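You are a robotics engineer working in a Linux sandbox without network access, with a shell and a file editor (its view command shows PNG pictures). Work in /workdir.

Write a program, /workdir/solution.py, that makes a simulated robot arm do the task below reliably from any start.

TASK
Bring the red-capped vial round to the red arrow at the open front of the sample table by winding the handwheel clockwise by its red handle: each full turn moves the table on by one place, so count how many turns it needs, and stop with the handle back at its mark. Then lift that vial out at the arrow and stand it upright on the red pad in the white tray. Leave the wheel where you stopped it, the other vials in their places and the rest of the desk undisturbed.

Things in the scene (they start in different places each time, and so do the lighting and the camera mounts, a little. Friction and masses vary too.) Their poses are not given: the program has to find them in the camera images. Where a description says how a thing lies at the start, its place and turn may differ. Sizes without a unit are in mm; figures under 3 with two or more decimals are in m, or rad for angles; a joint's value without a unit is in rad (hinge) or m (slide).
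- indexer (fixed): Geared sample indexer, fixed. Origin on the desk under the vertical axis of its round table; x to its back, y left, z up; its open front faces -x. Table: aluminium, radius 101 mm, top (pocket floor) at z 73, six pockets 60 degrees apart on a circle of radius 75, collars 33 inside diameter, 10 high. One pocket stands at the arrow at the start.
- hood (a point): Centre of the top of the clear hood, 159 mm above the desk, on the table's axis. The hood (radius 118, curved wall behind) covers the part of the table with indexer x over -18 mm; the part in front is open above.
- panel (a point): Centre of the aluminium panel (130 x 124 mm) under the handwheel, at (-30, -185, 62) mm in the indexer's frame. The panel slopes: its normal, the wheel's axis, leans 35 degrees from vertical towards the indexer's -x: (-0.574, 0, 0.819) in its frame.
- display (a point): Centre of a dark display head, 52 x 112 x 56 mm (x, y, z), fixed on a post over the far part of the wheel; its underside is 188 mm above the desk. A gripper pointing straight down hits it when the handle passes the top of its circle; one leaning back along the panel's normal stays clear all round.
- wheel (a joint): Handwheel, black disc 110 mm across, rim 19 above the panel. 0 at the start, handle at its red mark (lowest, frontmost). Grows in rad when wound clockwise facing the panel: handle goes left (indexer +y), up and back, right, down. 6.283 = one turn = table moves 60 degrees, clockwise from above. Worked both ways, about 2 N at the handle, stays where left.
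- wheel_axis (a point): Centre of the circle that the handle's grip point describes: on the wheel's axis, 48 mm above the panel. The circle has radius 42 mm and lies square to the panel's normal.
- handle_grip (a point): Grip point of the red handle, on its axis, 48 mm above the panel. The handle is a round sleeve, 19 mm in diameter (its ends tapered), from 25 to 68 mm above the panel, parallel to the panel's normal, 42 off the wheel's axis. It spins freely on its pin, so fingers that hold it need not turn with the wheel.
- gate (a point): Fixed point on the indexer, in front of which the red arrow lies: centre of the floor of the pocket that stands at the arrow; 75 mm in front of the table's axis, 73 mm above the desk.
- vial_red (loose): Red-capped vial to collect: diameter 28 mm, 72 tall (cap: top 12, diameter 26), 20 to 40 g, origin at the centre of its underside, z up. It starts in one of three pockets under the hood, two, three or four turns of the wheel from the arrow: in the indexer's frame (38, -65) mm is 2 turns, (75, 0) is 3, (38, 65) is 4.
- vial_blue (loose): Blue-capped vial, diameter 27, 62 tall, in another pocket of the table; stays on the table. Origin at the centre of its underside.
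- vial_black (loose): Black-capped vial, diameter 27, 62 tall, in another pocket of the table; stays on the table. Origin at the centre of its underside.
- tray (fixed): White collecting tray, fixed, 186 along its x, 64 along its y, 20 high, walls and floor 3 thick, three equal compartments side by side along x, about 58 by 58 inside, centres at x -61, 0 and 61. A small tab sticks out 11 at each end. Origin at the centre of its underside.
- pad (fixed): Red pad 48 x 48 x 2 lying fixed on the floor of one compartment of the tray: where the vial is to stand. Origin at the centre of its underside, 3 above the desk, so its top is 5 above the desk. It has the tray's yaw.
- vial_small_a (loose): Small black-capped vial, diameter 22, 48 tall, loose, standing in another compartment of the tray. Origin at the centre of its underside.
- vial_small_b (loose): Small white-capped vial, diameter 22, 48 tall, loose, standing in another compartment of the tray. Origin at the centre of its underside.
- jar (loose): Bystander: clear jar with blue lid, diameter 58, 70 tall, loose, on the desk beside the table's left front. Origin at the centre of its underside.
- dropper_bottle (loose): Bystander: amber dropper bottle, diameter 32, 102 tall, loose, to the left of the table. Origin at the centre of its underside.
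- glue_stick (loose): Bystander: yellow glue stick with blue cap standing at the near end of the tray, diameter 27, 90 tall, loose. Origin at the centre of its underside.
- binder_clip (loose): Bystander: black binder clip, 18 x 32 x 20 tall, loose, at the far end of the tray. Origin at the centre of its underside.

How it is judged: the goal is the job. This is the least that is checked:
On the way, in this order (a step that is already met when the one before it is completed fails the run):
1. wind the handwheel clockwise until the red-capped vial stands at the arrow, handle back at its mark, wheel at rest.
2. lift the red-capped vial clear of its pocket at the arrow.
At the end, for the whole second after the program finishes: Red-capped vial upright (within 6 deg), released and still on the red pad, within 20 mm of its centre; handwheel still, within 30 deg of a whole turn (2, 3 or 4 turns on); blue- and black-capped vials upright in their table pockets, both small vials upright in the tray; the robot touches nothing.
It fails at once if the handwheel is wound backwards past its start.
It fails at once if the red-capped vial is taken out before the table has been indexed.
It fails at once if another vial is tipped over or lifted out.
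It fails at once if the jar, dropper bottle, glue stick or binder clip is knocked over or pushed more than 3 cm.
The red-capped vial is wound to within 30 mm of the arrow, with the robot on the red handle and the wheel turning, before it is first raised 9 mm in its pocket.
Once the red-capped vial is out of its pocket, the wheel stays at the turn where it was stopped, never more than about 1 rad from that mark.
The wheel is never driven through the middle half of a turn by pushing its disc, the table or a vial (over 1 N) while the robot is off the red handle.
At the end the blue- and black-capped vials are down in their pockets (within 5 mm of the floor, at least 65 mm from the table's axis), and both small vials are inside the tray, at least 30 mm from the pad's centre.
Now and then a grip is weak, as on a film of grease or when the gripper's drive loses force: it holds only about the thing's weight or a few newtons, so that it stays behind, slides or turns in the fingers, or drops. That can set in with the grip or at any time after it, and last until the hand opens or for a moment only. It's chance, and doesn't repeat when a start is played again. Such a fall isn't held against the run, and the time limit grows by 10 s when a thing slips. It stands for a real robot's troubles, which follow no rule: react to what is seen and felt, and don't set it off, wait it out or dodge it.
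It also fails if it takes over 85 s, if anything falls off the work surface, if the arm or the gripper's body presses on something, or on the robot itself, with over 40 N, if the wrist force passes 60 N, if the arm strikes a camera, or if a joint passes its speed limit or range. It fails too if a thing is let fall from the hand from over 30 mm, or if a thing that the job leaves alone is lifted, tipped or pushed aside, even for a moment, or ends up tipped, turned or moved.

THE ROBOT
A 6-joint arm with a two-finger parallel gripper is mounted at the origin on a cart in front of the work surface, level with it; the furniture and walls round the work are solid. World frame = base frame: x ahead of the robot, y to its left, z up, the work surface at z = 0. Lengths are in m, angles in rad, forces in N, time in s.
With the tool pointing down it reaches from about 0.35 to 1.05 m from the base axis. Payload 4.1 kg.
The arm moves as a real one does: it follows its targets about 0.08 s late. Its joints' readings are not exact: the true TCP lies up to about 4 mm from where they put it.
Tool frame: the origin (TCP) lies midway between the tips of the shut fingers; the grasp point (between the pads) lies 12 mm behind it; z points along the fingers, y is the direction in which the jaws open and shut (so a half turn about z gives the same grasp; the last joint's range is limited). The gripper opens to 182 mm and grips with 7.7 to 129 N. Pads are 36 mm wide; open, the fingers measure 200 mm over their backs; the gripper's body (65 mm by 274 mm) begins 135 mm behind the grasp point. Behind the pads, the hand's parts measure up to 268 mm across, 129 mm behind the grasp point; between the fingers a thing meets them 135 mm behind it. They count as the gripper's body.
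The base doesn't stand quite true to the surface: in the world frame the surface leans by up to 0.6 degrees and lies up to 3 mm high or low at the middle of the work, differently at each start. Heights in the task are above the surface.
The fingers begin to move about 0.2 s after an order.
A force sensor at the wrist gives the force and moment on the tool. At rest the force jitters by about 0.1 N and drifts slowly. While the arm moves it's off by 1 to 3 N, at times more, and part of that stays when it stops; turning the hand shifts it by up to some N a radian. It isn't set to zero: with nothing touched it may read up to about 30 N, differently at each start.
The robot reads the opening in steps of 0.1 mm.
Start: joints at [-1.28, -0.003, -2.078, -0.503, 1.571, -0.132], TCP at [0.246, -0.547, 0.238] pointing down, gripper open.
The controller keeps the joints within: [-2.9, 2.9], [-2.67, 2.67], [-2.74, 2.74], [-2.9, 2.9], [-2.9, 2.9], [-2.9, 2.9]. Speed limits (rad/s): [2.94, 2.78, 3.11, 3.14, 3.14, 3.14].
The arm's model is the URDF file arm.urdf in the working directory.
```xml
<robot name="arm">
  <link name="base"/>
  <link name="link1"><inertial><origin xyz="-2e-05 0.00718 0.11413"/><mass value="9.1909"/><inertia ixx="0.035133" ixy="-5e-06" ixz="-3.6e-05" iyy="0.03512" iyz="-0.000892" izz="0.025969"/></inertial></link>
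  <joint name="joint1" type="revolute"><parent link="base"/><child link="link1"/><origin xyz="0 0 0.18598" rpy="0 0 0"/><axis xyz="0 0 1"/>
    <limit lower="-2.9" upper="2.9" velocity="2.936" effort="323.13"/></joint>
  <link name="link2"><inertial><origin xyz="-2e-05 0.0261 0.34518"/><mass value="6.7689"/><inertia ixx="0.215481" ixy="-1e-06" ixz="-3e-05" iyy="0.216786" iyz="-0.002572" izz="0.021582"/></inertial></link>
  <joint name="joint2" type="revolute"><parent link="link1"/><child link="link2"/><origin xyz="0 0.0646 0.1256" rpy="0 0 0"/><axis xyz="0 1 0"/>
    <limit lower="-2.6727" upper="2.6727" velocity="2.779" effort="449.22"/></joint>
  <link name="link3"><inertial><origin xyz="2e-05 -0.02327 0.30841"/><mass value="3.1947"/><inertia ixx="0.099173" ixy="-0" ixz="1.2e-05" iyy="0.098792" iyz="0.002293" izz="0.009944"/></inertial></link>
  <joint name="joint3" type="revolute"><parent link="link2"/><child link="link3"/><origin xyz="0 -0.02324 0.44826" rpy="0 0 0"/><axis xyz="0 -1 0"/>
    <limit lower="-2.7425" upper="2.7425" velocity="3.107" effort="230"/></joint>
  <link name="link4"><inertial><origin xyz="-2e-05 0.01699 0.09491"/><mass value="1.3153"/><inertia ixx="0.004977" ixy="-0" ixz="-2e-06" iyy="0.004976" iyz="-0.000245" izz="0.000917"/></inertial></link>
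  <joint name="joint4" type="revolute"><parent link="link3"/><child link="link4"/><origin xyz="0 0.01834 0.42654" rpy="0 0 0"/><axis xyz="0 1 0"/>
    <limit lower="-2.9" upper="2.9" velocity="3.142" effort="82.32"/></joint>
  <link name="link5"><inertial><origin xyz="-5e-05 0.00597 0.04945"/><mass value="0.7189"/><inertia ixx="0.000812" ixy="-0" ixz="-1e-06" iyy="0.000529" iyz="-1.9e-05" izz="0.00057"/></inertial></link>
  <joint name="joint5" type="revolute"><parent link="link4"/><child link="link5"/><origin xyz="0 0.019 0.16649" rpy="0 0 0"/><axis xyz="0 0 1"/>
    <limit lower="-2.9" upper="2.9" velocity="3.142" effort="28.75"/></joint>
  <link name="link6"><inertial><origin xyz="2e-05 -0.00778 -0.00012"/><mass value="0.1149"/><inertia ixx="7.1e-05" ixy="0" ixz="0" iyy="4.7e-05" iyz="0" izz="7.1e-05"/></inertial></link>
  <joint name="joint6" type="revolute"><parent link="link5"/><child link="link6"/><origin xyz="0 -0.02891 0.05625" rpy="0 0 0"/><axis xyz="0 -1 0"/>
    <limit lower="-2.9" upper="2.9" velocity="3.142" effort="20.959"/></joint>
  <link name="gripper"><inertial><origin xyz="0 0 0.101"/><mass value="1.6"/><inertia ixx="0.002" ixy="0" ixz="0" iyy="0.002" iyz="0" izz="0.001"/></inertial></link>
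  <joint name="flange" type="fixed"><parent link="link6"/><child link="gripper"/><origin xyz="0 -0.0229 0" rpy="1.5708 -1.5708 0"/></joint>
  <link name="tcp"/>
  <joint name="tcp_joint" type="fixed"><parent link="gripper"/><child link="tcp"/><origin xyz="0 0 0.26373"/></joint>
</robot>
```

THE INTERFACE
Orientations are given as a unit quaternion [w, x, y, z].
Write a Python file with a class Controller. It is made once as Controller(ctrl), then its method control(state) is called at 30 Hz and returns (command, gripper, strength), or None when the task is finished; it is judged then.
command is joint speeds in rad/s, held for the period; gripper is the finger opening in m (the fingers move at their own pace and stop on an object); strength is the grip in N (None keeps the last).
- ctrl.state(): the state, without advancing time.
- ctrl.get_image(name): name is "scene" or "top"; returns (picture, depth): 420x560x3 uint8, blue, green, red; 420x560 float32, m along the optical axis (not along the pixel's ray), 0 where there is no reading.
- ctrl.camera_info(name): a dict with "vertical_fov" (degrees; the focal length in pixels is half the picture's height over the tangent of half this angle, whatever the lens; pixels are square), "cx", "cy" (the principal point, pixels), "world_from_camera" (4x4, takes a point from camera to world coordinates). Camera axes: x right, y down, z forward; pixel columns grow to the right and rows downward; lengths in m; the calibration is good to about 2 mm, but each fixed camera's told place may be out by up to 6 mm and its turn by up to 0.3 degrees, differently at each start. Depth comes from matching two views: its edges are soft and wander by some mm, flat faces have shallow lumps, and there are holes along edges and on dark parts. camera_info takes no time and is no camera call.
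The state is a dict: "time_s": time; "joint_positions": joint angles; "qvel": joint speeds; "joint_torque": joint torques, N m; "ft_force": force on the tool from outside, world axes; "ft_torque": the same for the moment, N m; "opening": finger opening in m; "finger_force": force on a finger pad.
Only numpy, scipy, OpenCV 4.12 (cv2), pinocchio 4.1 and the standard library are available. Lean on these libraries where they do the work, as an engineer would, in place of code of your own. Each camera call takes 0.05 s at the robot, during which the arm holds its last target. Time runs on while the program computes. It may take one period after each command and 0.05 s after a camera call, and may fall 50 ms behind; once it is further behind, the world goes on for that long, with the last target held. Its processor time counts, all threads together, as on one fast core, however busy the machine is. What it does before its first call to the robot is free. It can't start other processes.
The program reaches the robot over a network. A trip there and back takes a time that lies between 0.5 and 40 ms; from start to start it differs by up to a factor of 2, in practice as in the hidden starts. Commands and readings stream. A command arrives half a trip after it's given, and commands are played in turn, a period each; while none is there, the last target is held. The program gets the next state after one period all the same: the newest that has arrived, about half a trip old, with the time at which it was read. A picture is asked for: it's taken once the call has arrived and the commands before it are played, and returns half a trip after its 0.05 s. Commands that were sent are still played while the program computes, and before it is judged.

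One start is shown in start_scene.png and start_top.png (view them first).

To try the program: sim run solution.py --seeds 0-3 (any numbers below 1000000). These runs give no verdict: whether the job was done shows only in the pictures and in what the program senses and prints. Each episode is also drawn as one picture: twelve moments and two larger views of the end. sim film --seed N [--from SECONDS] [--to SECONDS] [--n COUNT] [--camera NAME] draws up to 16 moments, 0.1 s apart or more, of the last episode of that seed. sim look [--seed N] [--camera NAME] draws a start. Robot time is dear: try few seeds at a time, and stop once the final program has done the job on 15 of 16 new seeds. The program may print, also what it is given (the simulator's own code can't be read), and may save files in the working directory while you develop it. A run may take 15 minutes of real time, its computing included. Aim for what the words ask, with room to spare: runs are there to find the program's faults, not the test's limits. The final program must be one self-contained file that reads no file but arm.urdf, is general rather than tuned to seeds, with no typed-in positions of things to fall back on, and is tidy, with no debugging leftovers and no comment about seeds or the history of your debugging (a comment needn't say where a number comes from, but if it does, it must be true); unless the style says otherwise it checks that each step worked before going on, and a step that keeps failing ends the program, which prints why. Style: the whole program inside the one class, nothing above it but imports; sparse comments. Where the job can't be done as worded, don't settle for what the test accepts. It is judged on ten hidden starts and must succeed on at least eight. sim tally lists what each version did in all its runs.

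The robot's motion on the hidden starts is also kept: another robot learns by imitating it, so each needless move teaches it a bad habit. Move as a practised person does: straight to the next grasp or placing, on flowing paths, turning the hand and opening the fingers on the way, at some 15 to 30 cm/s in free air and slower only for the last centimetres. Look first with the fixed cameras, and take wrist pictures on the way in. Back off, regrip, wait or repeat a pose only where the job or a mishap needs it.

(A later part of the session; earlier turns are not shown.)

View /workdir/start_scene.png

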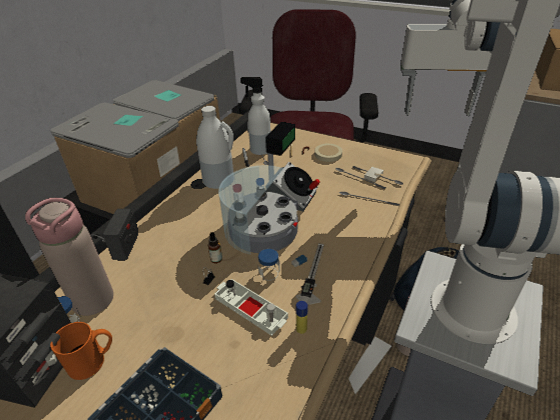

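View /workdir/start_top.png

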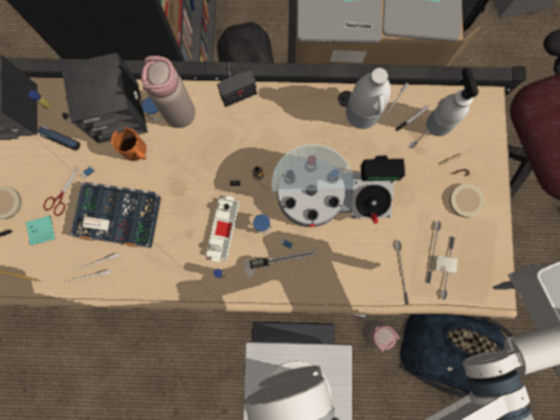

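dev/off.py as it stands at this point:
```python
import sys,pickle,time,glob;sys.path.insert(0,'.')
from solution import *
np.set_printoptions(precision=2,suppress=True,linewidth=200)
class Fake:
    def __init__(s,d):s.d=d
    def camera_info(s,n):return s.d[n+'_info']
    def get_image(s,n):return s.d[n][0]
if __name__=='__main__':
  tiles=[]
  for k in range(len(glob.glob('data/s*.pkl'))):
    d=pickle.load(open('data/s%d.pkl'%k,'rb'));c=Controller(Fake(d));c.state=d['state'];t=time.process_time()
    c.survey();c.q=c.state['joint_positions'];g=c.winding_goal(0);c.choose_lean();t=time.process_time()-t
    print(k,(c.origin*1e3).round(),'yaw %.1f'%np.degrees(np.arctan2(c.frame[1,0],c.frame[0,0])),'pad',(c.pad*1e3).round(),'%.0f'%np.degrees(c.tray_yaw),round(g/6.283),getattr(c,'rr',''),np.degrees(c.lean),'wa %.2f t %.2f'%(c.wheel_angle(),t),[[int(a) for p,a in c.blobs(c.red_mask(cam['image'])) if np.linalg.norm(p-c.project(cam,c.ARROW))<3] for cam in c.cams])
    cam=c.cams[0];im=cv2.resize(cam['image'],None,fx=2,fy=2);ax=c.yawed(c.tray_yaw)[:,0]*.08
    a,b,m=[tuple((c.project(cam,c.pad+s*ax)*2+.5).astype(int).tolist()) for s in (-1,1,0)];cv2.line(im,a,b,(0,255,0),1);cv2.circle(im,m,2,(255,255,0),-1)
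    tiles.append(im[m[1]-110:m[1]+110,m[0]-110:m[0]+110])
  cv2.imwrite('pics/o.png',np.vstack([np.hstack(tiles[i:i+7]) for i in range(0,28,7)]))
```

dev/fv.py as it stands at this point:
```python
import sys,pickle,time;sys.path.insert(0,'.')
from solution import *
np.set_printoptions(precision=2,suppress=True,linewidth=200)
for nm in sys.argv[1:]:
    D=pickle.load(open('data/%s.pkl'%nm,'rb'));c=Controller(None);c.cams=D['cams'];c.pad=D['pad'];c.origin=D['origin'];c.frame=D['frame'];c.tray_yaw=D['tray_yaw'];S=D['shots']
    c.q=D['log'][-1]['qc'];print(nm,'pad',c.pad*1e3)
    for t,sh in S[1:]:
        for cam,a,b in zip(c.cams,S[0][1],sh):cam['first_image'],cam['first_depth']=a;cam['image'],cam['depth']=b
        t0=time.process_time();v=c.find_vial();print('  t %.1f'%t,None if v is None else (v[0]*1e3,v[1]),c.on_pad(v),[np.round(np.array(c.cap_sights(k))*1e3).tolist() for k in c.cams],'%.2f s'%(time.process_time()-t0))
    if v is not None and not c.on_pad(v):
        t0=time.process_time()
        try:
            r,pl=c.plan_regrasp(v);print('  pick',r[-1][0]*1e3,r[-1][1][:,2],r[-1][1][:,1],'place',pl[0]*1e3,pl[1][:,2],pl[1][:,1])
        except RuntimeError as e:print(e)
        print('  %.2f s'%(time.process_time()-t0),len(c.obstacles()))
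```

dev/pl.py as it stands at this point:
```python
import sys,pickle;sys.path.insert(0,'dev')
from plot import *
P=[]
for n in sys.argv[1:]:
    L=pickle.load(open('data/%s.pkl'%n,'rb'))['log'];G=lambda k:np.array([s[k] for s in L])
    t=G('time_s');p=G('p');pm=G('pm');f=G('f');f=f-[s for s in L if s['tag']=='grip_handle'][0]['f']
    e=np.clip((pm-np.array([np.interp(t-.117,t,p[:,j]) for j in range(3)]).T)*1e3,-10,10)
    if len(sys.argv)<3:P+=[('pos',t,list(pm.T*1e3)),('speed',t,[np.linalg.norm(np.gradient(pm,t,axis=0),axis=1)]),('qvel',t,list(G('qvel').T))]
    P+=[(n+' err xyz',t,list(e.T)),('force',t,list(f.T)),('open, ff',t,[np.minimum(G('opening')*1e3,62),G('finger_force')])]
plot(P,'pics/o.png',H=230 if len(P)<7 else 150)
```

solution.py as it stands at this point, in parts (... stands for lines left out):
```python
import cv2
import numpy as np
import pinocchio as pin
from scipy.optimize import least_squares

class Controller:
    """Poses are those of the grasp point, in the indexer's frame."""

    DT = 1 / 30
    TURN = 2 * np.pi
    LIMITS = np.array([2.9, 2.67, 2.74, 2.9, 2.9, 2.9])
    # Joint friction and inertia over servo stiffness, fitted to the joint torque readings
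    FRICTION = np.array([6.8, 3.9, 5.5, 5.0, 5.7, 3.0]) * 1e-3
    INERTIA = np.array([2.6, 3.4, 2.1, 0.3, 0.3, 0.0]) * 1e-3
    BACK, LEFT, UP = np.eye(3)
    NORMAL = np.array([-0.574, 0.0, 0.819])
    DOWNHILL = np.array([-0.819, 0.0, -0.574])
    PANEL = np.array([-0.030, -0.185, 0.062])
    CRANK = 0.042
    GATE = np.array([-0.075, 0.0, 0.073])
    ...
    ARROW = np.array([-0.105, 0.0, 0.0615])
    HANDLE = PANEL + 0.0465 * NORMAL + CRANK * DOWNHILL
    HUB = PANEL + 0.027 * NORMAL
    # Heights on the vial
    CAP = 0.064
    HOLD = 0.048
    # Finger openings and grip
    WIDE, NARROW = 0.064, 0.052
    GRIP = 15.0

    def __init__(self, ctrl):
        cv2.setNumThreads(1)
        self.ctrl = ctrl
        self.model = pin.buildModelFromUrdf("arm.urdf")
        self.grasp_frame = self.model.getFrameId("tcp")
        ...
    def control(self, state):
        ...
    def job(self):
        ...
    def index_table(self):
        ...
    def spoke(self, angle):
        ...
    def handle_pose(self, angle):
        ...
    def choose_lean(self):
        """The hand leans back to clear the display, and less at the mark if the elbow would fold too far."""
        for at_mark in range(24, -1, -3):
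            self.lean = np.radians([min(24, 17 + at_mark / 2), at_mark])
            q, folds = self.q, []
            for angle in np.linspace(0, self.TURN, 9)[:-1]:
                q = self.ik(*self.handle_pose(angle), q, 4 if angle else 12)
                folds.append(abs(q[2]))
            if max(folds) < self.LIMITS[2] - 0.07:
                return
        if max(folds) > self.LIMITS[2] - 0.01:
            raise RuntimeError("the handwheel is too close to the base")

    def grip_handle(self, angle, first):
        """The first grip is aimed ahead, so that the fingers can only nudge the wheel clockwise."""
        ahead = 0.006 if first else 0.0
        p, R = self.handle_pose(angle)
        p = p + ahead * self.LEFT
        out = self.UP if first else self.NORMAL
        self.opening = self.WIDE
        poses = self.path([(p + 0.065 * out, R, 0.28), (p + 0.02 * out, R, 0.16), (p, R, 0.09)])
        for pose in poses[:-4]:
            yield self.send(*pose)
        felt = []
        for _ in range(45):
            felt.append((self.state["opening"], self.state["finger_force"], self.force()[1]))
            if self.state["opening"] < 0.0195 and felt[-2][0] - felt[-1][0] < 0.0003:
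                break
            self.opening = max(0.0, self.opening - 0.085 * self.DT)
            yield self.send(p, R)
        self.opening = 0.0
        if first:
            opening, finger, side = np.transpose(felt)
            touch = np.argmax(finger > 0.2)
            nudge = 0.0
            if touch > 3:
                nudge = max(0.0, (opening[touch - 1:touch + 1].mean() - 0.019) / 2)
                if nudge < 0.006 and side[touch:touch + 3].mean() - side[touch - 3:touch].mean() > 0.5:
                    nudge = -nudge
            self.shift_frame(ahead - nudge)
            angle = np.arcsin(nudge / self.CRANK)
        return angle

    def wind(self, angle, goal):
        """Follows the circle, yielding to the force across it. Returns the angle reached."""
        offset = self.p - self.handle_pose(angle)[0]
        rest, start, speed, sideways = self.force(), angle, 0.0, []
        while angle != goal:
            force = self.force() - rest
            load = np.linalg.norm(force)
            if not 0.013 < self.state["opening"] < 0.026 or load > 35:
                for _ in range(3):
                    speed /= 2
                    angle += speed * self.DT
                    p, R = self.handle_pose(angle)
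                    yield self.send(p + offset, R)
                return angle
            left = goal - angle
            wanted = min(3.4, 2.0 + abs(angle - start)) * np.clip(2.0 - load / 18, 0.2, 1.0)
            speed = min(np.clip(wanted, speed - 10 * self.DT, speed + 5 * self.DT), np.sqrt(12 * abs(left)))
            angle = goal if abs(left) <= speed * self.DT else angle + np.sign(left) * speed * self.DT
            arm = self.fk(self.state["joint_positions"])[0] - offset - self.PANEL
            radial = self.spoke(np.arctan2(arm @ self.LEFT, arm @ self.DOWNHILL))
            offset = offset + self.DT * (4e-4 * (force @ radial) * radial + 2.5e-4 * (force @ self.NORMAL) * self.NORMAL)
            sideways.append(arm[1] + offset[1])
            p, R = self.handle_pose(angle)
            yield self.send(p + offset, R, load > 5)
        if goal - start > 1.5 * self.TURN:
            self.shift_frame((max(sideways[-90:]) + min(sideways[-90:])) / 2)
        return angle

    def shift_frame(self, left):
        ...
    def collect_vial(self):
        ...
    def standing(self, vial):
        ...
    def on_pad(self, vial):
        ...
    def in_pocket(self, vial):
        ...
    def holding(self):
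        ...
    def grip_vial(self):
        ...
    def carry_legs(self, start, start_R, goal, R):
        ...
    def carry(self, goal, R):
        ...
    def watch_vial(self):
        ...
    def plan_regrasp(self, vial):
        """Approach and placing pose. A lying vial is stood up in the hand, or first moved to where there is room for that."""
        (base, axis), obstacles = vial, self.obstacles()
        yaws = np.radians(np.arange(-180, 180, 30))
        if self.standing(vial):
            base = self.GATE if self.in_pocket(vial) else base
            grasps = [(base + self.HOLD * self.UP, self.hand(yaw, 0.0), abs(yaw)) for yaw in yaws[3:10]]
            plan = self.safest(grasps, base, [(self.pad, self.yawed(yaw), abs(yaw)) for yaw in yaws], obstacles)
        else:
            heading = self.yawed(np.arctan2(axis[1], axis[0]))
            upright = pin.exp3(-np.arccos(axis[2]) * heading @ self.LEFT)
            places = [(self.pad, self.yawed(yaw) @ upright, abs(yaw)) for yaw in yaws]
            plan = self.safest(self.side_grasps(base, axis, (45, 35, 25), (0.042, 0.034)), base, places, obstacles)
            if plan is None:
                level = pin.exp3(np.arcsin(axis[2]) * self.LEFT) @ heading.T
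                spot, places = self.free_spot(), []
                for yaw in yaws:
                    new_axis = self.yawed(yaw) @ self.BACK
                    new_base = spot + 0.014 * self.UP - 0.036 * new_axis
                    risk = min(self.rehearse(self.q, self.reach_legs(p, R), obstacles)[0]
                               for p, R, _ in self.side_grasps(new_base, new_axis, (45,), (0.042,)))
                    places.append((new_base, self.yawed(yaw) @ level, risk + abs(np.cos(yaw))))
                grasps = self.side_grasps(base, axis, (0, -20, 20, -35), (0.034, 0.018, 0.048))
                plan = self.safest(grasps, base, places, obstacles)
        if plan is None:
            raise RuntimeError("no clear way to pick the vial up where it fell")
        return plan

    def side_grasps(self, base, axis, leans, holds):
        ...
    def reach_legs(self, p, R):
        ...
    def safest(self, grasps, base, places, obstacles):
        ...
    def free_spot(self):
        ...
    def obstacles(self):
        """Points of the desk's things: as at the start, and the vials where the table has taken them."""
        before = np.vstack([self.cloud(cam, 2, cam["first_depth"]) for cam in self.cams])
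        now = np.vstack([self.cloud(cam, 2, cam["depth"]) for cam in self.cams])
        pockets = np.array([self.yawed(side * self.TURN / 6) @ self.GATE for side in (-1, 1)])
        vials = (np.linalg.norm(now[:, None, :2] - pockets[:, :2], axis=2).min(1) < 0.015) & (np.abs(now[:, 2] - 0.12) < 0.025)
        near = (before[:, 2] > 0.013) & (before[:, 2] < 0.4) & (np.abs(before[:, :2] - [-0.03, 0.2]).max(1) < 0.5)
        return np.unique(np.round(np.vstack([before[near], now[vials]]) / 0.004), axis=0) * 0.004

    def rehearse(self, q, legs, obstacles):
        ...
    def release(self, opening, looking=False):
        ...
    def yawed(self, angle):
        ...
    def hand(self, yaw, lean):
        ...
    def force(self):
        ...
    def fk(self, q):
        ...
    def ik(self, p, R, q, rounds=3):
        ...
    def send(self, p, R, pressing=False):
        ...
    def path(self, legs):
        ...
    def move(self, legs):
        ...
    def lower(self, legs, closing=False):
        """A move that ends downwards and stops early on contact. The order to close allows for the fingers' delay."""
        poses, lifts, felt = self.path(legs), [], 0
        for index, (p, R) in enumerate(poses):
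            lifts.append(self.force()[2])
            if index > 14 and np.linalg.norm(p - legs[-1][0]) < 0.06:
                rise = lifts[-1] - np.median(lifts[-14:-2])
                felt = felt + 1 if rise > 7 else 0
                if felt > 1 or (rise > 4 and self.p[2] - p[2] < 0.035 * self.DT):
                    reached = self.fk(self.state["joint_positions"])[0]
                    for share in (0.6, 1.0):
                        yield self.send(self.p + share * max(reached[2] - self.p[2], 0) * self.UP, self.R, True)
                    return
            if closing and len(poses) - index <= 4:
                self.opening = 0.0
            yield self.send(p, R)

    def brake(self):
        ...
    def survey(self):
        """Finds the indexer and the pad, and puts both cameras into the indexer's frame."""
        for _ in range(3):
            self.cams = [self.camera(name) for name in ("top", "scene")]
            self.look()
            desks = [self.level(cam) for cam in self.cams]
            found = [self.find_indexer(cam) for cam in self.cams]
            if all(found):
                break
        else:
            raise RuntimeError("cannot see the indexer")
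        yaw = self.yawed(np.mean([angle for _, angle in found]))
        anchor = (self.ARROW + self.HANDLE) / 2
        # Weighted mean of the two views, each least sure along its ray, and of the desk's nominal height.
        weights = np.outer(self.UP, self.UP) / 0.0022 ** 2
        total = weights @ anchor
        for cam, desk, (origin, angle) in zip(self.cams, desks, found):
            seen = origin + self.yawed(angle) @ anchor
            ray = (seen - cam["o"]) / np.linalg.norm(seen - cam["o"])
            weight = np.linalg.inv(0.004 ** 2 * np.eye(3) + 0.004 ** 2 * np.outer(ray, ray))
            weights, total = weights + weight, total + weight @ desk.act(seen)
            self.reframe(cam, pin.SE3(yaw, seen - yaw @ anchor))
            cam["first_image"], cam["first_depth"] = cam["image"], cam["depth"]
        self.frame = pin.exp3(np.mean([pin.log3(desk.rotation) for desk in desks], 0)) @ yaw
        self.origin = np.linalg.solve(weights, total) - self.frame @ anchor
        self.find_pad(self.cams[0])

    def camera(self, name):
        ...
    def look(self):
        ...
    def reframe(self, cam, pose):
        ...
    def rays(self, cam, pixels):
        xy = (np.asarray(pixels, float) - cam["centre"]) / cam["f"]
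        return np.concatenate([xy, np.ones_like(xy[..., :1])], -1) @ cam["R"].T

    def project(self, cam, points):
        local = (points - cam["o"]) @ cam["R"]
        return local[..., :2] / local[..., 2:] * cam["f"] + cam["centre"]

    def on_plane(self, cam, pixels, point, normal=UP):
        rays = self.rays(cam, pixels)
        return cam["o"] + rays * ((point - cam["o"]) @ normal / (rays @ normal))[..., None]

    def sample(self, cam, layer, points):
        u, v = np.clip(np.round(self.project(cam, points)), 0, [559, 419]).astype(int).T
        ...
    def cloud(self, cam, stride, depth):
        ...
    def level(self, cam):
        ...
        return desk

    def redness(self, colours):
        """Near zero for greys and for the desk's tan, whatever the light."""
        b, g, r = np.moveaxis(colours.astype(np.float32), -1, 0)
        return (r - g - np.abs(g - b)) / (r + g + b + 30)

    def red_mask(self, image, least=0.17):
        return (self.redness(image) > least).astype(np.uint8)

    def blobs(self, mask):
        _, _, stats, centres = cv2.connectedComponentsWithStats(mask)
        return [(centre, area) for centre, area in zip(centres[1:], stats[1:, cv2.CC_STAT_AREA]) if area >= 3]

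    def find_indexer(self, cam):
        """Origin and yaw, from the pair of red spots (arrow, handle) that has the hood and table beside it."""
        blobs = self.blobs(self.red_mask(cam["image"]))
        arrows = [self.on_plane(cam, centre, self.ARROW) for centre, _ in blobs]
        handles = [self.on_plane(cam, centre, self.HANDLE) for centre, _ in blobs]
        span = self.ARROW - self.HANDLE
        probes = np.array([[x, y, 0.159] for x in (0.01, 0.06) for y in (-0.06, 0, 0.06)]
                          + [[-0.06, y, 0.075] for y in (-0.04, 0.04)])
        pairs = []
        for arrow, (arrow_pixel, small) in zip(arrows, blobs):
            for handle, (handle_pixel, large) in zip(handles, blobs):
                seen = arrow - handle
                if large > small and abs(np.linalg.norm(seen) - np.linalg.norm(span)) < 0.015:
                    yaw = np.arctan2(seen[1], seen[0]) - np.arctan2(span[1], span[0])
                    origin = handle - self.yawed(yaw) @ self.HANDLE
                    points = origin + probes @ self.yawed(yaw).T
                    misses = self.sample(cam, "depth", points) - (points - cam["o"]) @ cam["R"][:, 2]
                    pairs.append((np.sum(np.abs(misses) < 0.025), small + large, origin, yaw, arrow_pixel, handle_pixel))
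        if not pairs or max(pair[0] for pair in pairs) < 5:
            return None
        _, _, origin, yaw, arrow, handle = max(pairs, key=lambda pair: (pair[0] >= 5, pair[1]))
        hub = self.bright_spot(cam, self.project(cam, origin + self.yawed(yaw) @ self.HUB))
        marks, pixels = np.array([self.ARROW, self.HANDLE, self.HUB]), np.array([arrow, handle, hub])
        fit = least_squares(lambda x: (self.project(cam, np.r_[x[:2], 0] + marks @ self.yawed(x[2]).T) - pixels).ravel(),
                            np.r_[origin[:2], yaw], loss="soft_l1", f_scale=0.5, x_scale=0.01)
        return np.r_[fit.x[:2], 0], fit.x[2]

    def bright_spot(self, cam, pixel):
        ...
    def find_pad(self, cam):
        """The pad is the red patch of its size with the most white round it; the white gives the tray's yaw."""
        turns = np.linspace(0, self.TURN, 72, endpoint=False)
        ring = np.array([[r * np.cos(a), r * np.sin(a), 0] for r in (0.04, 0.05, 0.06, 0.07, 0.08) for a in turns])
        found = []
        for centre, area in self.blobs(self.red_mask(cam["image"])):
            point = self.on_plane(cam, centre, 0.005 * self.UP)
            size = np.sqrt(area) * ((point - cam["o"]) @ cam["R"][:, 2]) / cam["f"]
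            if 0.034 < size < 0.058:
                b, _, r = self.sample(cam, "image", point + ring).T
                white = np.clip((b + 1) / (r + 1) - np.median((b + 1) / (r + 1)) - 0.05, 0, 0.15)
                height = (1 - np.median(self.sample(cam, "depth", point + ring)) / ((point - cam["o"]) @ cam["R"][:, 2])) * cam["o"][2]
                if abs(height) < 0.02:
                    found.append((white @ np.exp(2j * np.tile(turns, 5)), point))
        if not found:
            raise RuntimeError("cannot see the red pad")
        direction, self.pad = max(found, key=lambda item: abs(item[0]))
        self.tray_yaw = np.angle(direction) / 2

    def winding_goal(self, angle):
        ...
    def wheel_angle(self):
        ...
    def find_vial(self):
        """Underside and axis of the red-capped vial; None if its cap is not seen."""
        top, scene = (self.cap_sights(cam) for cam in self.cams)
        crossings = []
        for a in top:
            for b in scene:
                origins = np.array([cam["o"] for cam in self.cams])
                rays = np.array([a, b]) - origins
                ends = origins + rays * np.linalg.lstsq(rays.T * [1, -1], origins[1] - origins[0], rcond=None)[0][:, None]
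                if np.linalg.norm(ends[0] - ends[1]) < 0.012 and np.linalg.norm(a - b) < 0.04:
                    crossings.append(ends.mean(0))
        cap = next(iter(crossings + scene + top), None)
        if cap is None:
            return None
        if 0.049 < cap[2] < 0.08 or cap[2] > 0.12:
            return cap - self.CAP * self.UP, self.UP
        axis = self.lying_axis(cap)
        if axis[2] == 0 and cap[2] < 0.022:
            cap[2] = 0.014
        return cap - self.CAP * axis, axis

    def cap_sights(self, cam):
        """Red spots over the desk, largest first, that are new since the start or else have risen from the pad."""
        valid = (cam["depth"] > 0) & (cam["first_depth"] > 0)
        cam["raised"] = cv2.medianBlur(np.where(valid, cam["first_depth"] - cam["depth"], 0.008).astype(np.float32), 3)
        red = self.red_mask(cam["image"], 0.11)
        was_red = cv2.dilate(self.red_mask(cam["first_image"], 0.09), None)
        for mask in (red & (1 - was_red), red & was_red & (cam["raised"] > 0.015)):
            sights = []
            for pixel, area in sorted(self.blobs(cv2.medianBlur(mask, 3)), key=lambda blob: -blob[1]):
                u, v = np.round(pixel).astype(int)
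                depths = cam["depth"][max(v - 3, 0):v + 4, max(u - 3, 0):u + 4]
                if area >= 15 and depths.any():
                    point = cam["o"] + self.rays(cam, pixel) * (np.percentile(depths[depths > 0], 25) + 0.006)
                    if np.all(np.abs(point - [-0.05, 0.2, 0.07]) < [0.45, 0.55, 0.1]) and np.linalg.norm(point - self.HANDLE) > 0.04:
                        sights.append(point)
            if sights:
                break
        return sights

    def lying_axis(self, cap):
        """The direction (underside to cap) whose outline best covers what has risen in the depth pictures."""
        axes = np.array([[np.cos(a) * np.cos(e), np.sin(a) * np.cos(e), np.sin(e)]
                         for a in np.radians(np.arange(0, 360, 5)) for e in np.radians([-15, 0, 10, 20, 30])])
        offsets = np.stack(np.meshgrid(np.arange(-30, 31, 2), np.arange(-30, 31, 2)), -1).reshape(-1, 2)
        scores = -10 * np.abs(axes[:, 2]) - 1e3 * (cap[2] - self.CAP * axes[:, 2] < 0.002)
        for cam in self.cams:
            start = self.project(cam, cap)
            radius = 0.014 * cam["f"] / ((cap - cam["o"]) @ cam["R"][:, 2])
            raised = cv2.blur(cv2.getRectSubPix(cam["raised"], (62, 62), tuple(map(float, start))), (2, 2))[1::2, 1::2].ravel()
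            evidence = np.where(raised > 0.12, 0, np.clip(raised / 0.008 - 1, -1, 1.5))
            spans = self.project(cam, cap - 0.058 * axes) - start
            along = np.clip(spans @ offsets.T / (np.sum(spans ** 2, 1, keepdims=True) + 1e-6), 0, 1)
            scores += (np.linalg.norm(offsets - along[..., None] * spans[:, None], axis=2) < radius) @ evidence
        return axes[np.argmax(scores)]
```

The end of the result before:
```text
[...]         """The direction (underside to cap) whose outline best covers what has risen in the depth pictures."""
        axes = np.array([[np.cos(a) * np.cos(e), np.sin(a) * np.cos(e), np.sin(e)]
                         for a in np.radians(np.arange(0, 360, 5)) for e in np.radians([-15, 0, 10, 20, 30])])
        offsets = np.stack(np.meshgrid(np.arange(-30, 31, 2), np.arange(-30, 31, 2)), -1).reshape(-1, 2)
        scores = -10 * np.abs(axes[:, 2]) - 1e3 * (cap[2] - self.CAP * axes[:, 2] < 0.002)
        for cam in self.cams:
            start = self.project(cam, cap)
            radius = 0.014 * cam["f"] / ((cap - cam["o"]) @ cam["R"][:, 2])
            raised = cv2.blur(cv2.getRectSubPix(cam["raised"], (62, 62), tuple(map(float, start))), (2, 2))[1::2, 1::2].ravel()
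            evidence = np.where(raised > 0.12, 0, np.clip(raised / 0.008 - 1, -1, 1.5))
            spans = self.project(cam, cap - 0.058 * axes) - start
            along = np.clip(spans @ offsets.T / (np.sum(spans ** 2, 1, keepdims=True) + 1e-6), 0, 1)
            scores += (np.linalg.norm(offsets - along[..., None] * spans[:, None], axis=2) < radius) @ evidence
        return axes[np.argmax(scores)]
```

```bash
cd /workdir; python3 - <<'E'
s=open('solution.py').read()
def rep(a,b):
    global s
    assert s.count(a)==1,(a,s.count(a)); s=s.replace(a,b)
rep("fitted to the joint torque readings","estimated from the joint torque readings")
rep("GRIP = 15.0","GRIP = 13.0")
rep("ahead = 0.006","ahead = 0.005")
rep('"""The first grip is aimed ahead, so that the fingers can only nudge the wheel clockwise."""',
    '"""The first grip aims ahead, to nudge the wheel on and not back; its touch tells where the handle is."""')
rep("for at_mark in range(24, -1, -3):","for at_mark in range(24, -13, -3):")
rep("min(24, 17 + at_mark / 2)","np.clip(17 + at_mark / 2, 16, 24)")
rep("        rest, start, speed, sideways = self.force(), angle, 0.0, []\n","        rest, start, speed, slack, sideways = self.force(), angle, 0.0, 0, []\n")
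rep('''            if not 0.013 < self.state["opening"] < 0.026 or load > 35:''','''            slack = slack + 1 if self.state["finger_force"] < 0.1 else 0
            if not 0.013 < self.state["opening"] < 0.026 or slack > 4 or load > 40:''')
rep("np.linalg.norm(p - legs[-1][0]) < 0.06:","np.linalg.norm(p - legs[-1][0]) < 0.05:")
rep("rise > 4 and self.p[2] - p[2] < 0.035 * self.DT","rise > 4 and np.linalg.norm(p - self.p) < 0.035 * self.DT")
rep('''        for _ in range(3):
            self.cams =''','''        for least_red in (0.17, 0.13, 0.10):
            self.cams =''')
rep("self.find_indexer(cam) for","self.find_indexer(cam, least_red) for")
rep("def find_indexer(self, cam):","def find_indexer(self, cam, least_red):")
rep('''        blobs = self.blobs(self.red_mask(cam["image"]))''','''        blobs = self.blobs(self.red_mask(cam["image"], least_red))''')
rep('''in self.blobs(self.red_mask(cam["image"])):''','''in self.blobs(self.red_mask(cam["image"], 0.17)):''')
rep("image, least=0.17","image, least")
rep('''            size = np.sqrt(area) * ((point - cam["o"]) @ cam["R"][:, 2]) / cam["f"]
            if 0.034 < size < 0.058:
                b, _, r = self.sample(cam, "image", point + ring).T
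                white = np.clip((b + 1) / (r + 1) - np.median((b + 1) / (r + 1)) - 0.05, 0, 0.15)
                height = (1 - np.median(self.sample(cam, "depth", point + ring)) / ((point - cam["o"]) @ cam["R"][:, 2])) * cam["o"][2]
                if abs(height) < 0.02:
                    found.append((white @ np.exp(2j * np.tile(turns, 5)), point))
''','''            depth = self.depth_of(cam, point)
            on_desk = abs(np.median(self.sample(cam, "depth", point + ring)) - depth) < 0.02
            if on_desk and 0.034 < np.sqrt(area) * depth / cam["f"] < 0.058:
                b, _, r = self.sample(cam, "image", point + ring).T + 1
                white = np.clip(b / r - np.median(b / r) - 0.05, 0, 0.15)
                found.append((white @ np.exp(2j * np.tile(turns, 5)), point))
''')
rep('''(points - cam["o"]) @ cam["R"][:, 2]''','''self.depth_of(cam, points)''')
rep('''((cap - cam["o"]) @ cam["R"][:, 2])''','''self.depth_of(cam, cap)''')
rep('''    def on_plane(self''','''    def depth_of(self, cam, points):
        return (points - cam["o"]) @ cam["R"][:, 2]

    def on_plane(self''')
rep('''                    if np.all(np.abs(point - [-0.05, 0.2, 0.07]) < [0.45, 0.55, 0.1]) and np.linalg.norm(point - self.HANDLE) > 0.04:
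''','''                    nearby = np.linalg.norm(point - (self.GATE + self.pad) / 2) < 0.55 and -0.03 < point[2] < 0.17
                    if nearby and np.linalg.norm(point - self.HANDLE) > 0.04:
''')
rep('''(np.abs(before[:, :2] - [-0.03, 0.2]).max(1) < 0.5)''','''(np.linalg.norm(before - self.pad / 2, axis=1) < 0.65)''')
rep('''        vials = (np.linalg.norm(now[:, None, :2] - pockets[:, :2], axis=2).min(1) < 0.015) & (np.abs(now[:, 2] - 0.12) < 0.025)
''','''        off_pockets = np.linalg.norm(now[:, None, :2] - pockets[:, :2], axis=2).min(1)
        vials = (off_pockets < 0.015) & (np.abs(now[:, 2] - 0.12) < 0.025)
''')
rep('''            raised = cv2.blur(cv2.getRectSubPix(cam["raised"], (62, 62), tuple(map(float, start))), (2, 2))[1::2, 1::2].ravel()
''','''            raised = cv2.getRectSubPix(cam["raised"], (62, 62), tuple(map(float, start)))
            raised = cv2.resize(raised, (31, 31), interpolation=cv2.INTER_AREA).ravel()
''')
rep('''        crossings = []
        for a in top:
            for b in scene:
                origins = np.array([cam["o"] for cam in self.cams])
                rays = np.array([a, b]) - origins
                ends = origins + rays * np.linalg.lstsq(rays.T * [1, -1], origins[1] - origins[0], rcond=None)[0][:, None]
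''','''        origins, crossings = np.array([cam["o"] for cam in self.cams]), []
        for a in top:
            for b in scene:
                rays = np.array([a, b]) - origins
                shares = np.linalg.lstsq(rays.T * [1, -1], origins[1] - origins[0], rcond=None)[0]
                ends = origins + rays * shares[:, None]
''')
rep('"""Approach and placing pose. A lying vial is stood up in the hand, or first moved to where there is room for that."""','"""Approach and placing pose. A lying vial is stood up in the hand, if need be after moving it to a free spot."""')
open('solution.py','w').write(s)
E
awk 'length>125{print FILENAME": "NR": "length}' solution.py; python3 dev/off.py | cut -c1-62 | tail -9;  python3 dev/fv.py r_3357_421 r_3344_420 r_3242_492| cut -c1-110
python3 - <<'E'
import sys;sys.path.insert(0,'/workdir')
from solution import *
c=Controller(None);c.q=np.array([-1.28,-.003,-2.078,-.503,1.571,-.132])
for o in ((.53,.09,-12),(.53,.0,-12),(.56,.1,-12),(.51,0,0)):
    c.origin=np.r_[o[:2],0];c.frame=c.yawed(np.radians(o[2]))
    try:c.choose_lean();print(o,np.degrees(c.lean))
    except RuntimeError as e:print(o,e)
E
cat > dev/slip_tail.py <<'E'

Logged = Controller
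class Controller(Logged):
    slipped=False
    def wind(self, *a):
        k = round(self.ctrl.camera_info('top')['world_from_camera'][0][3]*1e4)
        at,dur = (44,9) if k==3176 or k==3186 else (68,22)
        n=0; g=super().wind(*a)
        while True:
            try: c=next(g)
            except StopIteration as e:
                self.slipped=True
                return e.value
            n+=1
            if not self.slipped and at<n<=at+dur: c=(c[0],0.0205,c[2])
            if not self.slipped and at<n<=at+dur+8: self.fake=True
            else: self.fake=False
            yield c
    def control(self,s):
        if getattr(self,'fake',False): s=dict(s,finger_force=max(s['finger_force'],1))
        return super().control(s)
    def wheel_angle(self):
        a=super().wheel_angle(); print('  wheel %.2f at %.1f'%(a,self.state['time_s'])); return a
E
cat solution.py dev/wrap_tail.py dev/slip_tail.py > dev/w.py; sim run dev/w.py --seeds 6,8 | tee /tmp/o;  python3 dev/pl.py $(grep -o 'r_[0-9_]*[0-9]' /tmp/o)
```

View /workdir/pics/o.png

```text
r_3357_421 pad [-23.06 295.5    5.  ]
  t 7.9 (array([-73.68,   2.72,  75.15]), array([0., 0., 1.])) False [[[-74.0, 2.0, 133.0]], [[-72.0, 2.0, 138
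  t 12.6 (array([-199.04,  199.28,    8.48]), array([-0.09, -0.98,  0.17])) False [[], [[-205.0, 136.0, 20.0]]
  t 14.3 (array([-256.5 ,  204.94,   14.  ]), array([-0.09, -1.  ,  0.  ])) False [[[-262.0, 142.0, 7.0]], [[-
  t 14.3 (array([-246.96,  204.99,   14.  ]), array([-0.09, -1.  ,  0.  ])) False [[[-253.0, 142.0, 8.0]], [[-
  pick [-249.92  171.11   21.43] [-0.03 -0.34 -0.94] [ 1.   -0.09  0.  ] place [-142.76  155.24   21.43] [-0.1
  0.91 s 17981
r_3344_420 pad [-73.71 279.4    5.  ]
  t 7.9 (array([-73.77,  -2.39,  73.94]), array([0., 0., 1.])) False [[[-73.0, -3.0, 128.0]], [[-72.0, -4.0, 1
  t 12.5 (array([-91.49, 172.46,  21.91]), array([-0.34,  0.93,  0.17])) False [[], [[-113.0, 232.0, 33.0]]] 0
  t 14.3 (array([-88.64, 169.99,  17.78]), array([-0.34,  0.93,  0.17])) False [[[-109.0, 231.0, 22.0]], [[-11
  t 14.3 (array([-88.73, 169.96,  17.45]), array([-0.34,  0.93,  0.17])) False [[[-109.0, 231.0, 19.0]], [[-11
  pick [-102.88  208.83   35.95] [ 0.24 -0.66 -0.71] [-0.94 -0.34  0.  ] place [-69.94 269.02  48.95] [-0.2   
  0.34 s 18541
r_3242_492 pad [-300.84  415.39    5.  ]
  t 9.4 (array([-76.37,   1.37,  74.3 ]), array([0., 0., 1.])) False [[[-76.0, 1.0, 133.0]], [[-72.0, -4.0, 13
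  t 15.6 (array([-306.66,  418.51,   13.94]), array([0., 0., 1.])) True [[], [[-307.0, 419.0, 78.0]]] 0.03 s
  t 16.7 (array([-301.79,  419.57,    7.45]), array([0., 0., 1.])) True [[], [[-302.0, 420.0, 71.0]]] 0.02 s
(0.53, 0.09, -12) the handwheel is too close to the base
(0.53, 0.0, -12) [ 16. -12.]
(0.56, 0.1, -12) [ 16. -12.]
(0.51, 0, 0) [17.  0.]
seed 6: ran (21.87 s)
  peaks (forces smoothed over 0.04 s; joint_speed as a share of its limit): {'wrist_N': 27.97, 'joint_speed': 0.54}
  printed:
    The red-capped vial needs 3 turns.
      shift 0.2 at 3.5
    Lost the handle; looking for it.
      wheel -1.82 at 7.0
      shift -0.7 at 13.8
    Done: the red-capped vial stands on the pad.
      log r_3186_598 origin [617.  31.   0.] lean [24. 24.] pad [-165.  315.    5.]
seed 8: ran (29.67 s, 0.1 s of it while the program computed)
  peaks (forces smoothed over 0.04 s; joint_speed as a share of its limit): {'wrist_N': 27.42, 'joint_speed': 0.35}
  printed:
    The red-capped vial needs 3 turns.
      shift 0.2 at 3.1
    Lost the handle; looking for it.
      wheel 1.06 at 7.8
    Lost the handle; looking for it.
      wheel 1.27 at 14.0
    The vial slipped from the fingers.
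    Done: the red-capped vial stands on the pad.
      log r_3043_819 origin [590. -96.   0.] lean [24. 24.] pad [-79. 387.   5.]
seed 6 drawn, picture: /workdir/pics/film_50_6.png
seed 8 drawn, picture: /workdir/pics/film_50_8.png
2 run
Traceback (most recent call last):
  File "/workdir/dev/off.py", line 13, in <module>
    print(k,(c.origin*1e3).round(),'yaw %.1f'%np.degrees(np.arctan2(c.frame[1,0],c.frame[0,0])),'pad',(c.pad*1e3).round(),'%.0f'%np.degrees(c.tray_yaw),round(g/6.283),getattr(c,'rr',''),np.degrees(c.lean),'wa %.2f t %.2f'%(c.wheel_angle(),t),[[int(a) for p,a in c.blobs(c.red_mask(cam['image'])) if np.linalg.norm(p-c.project(cam,c.ARROW))<3] for cam in c.cams])
                                                                                                                                                                                                                                                                              ~~~~~~~~~~^^^^^^^^^^^^^^
TypeError: Controller.red_mask() missing 1 required positional argument: 'least'
```

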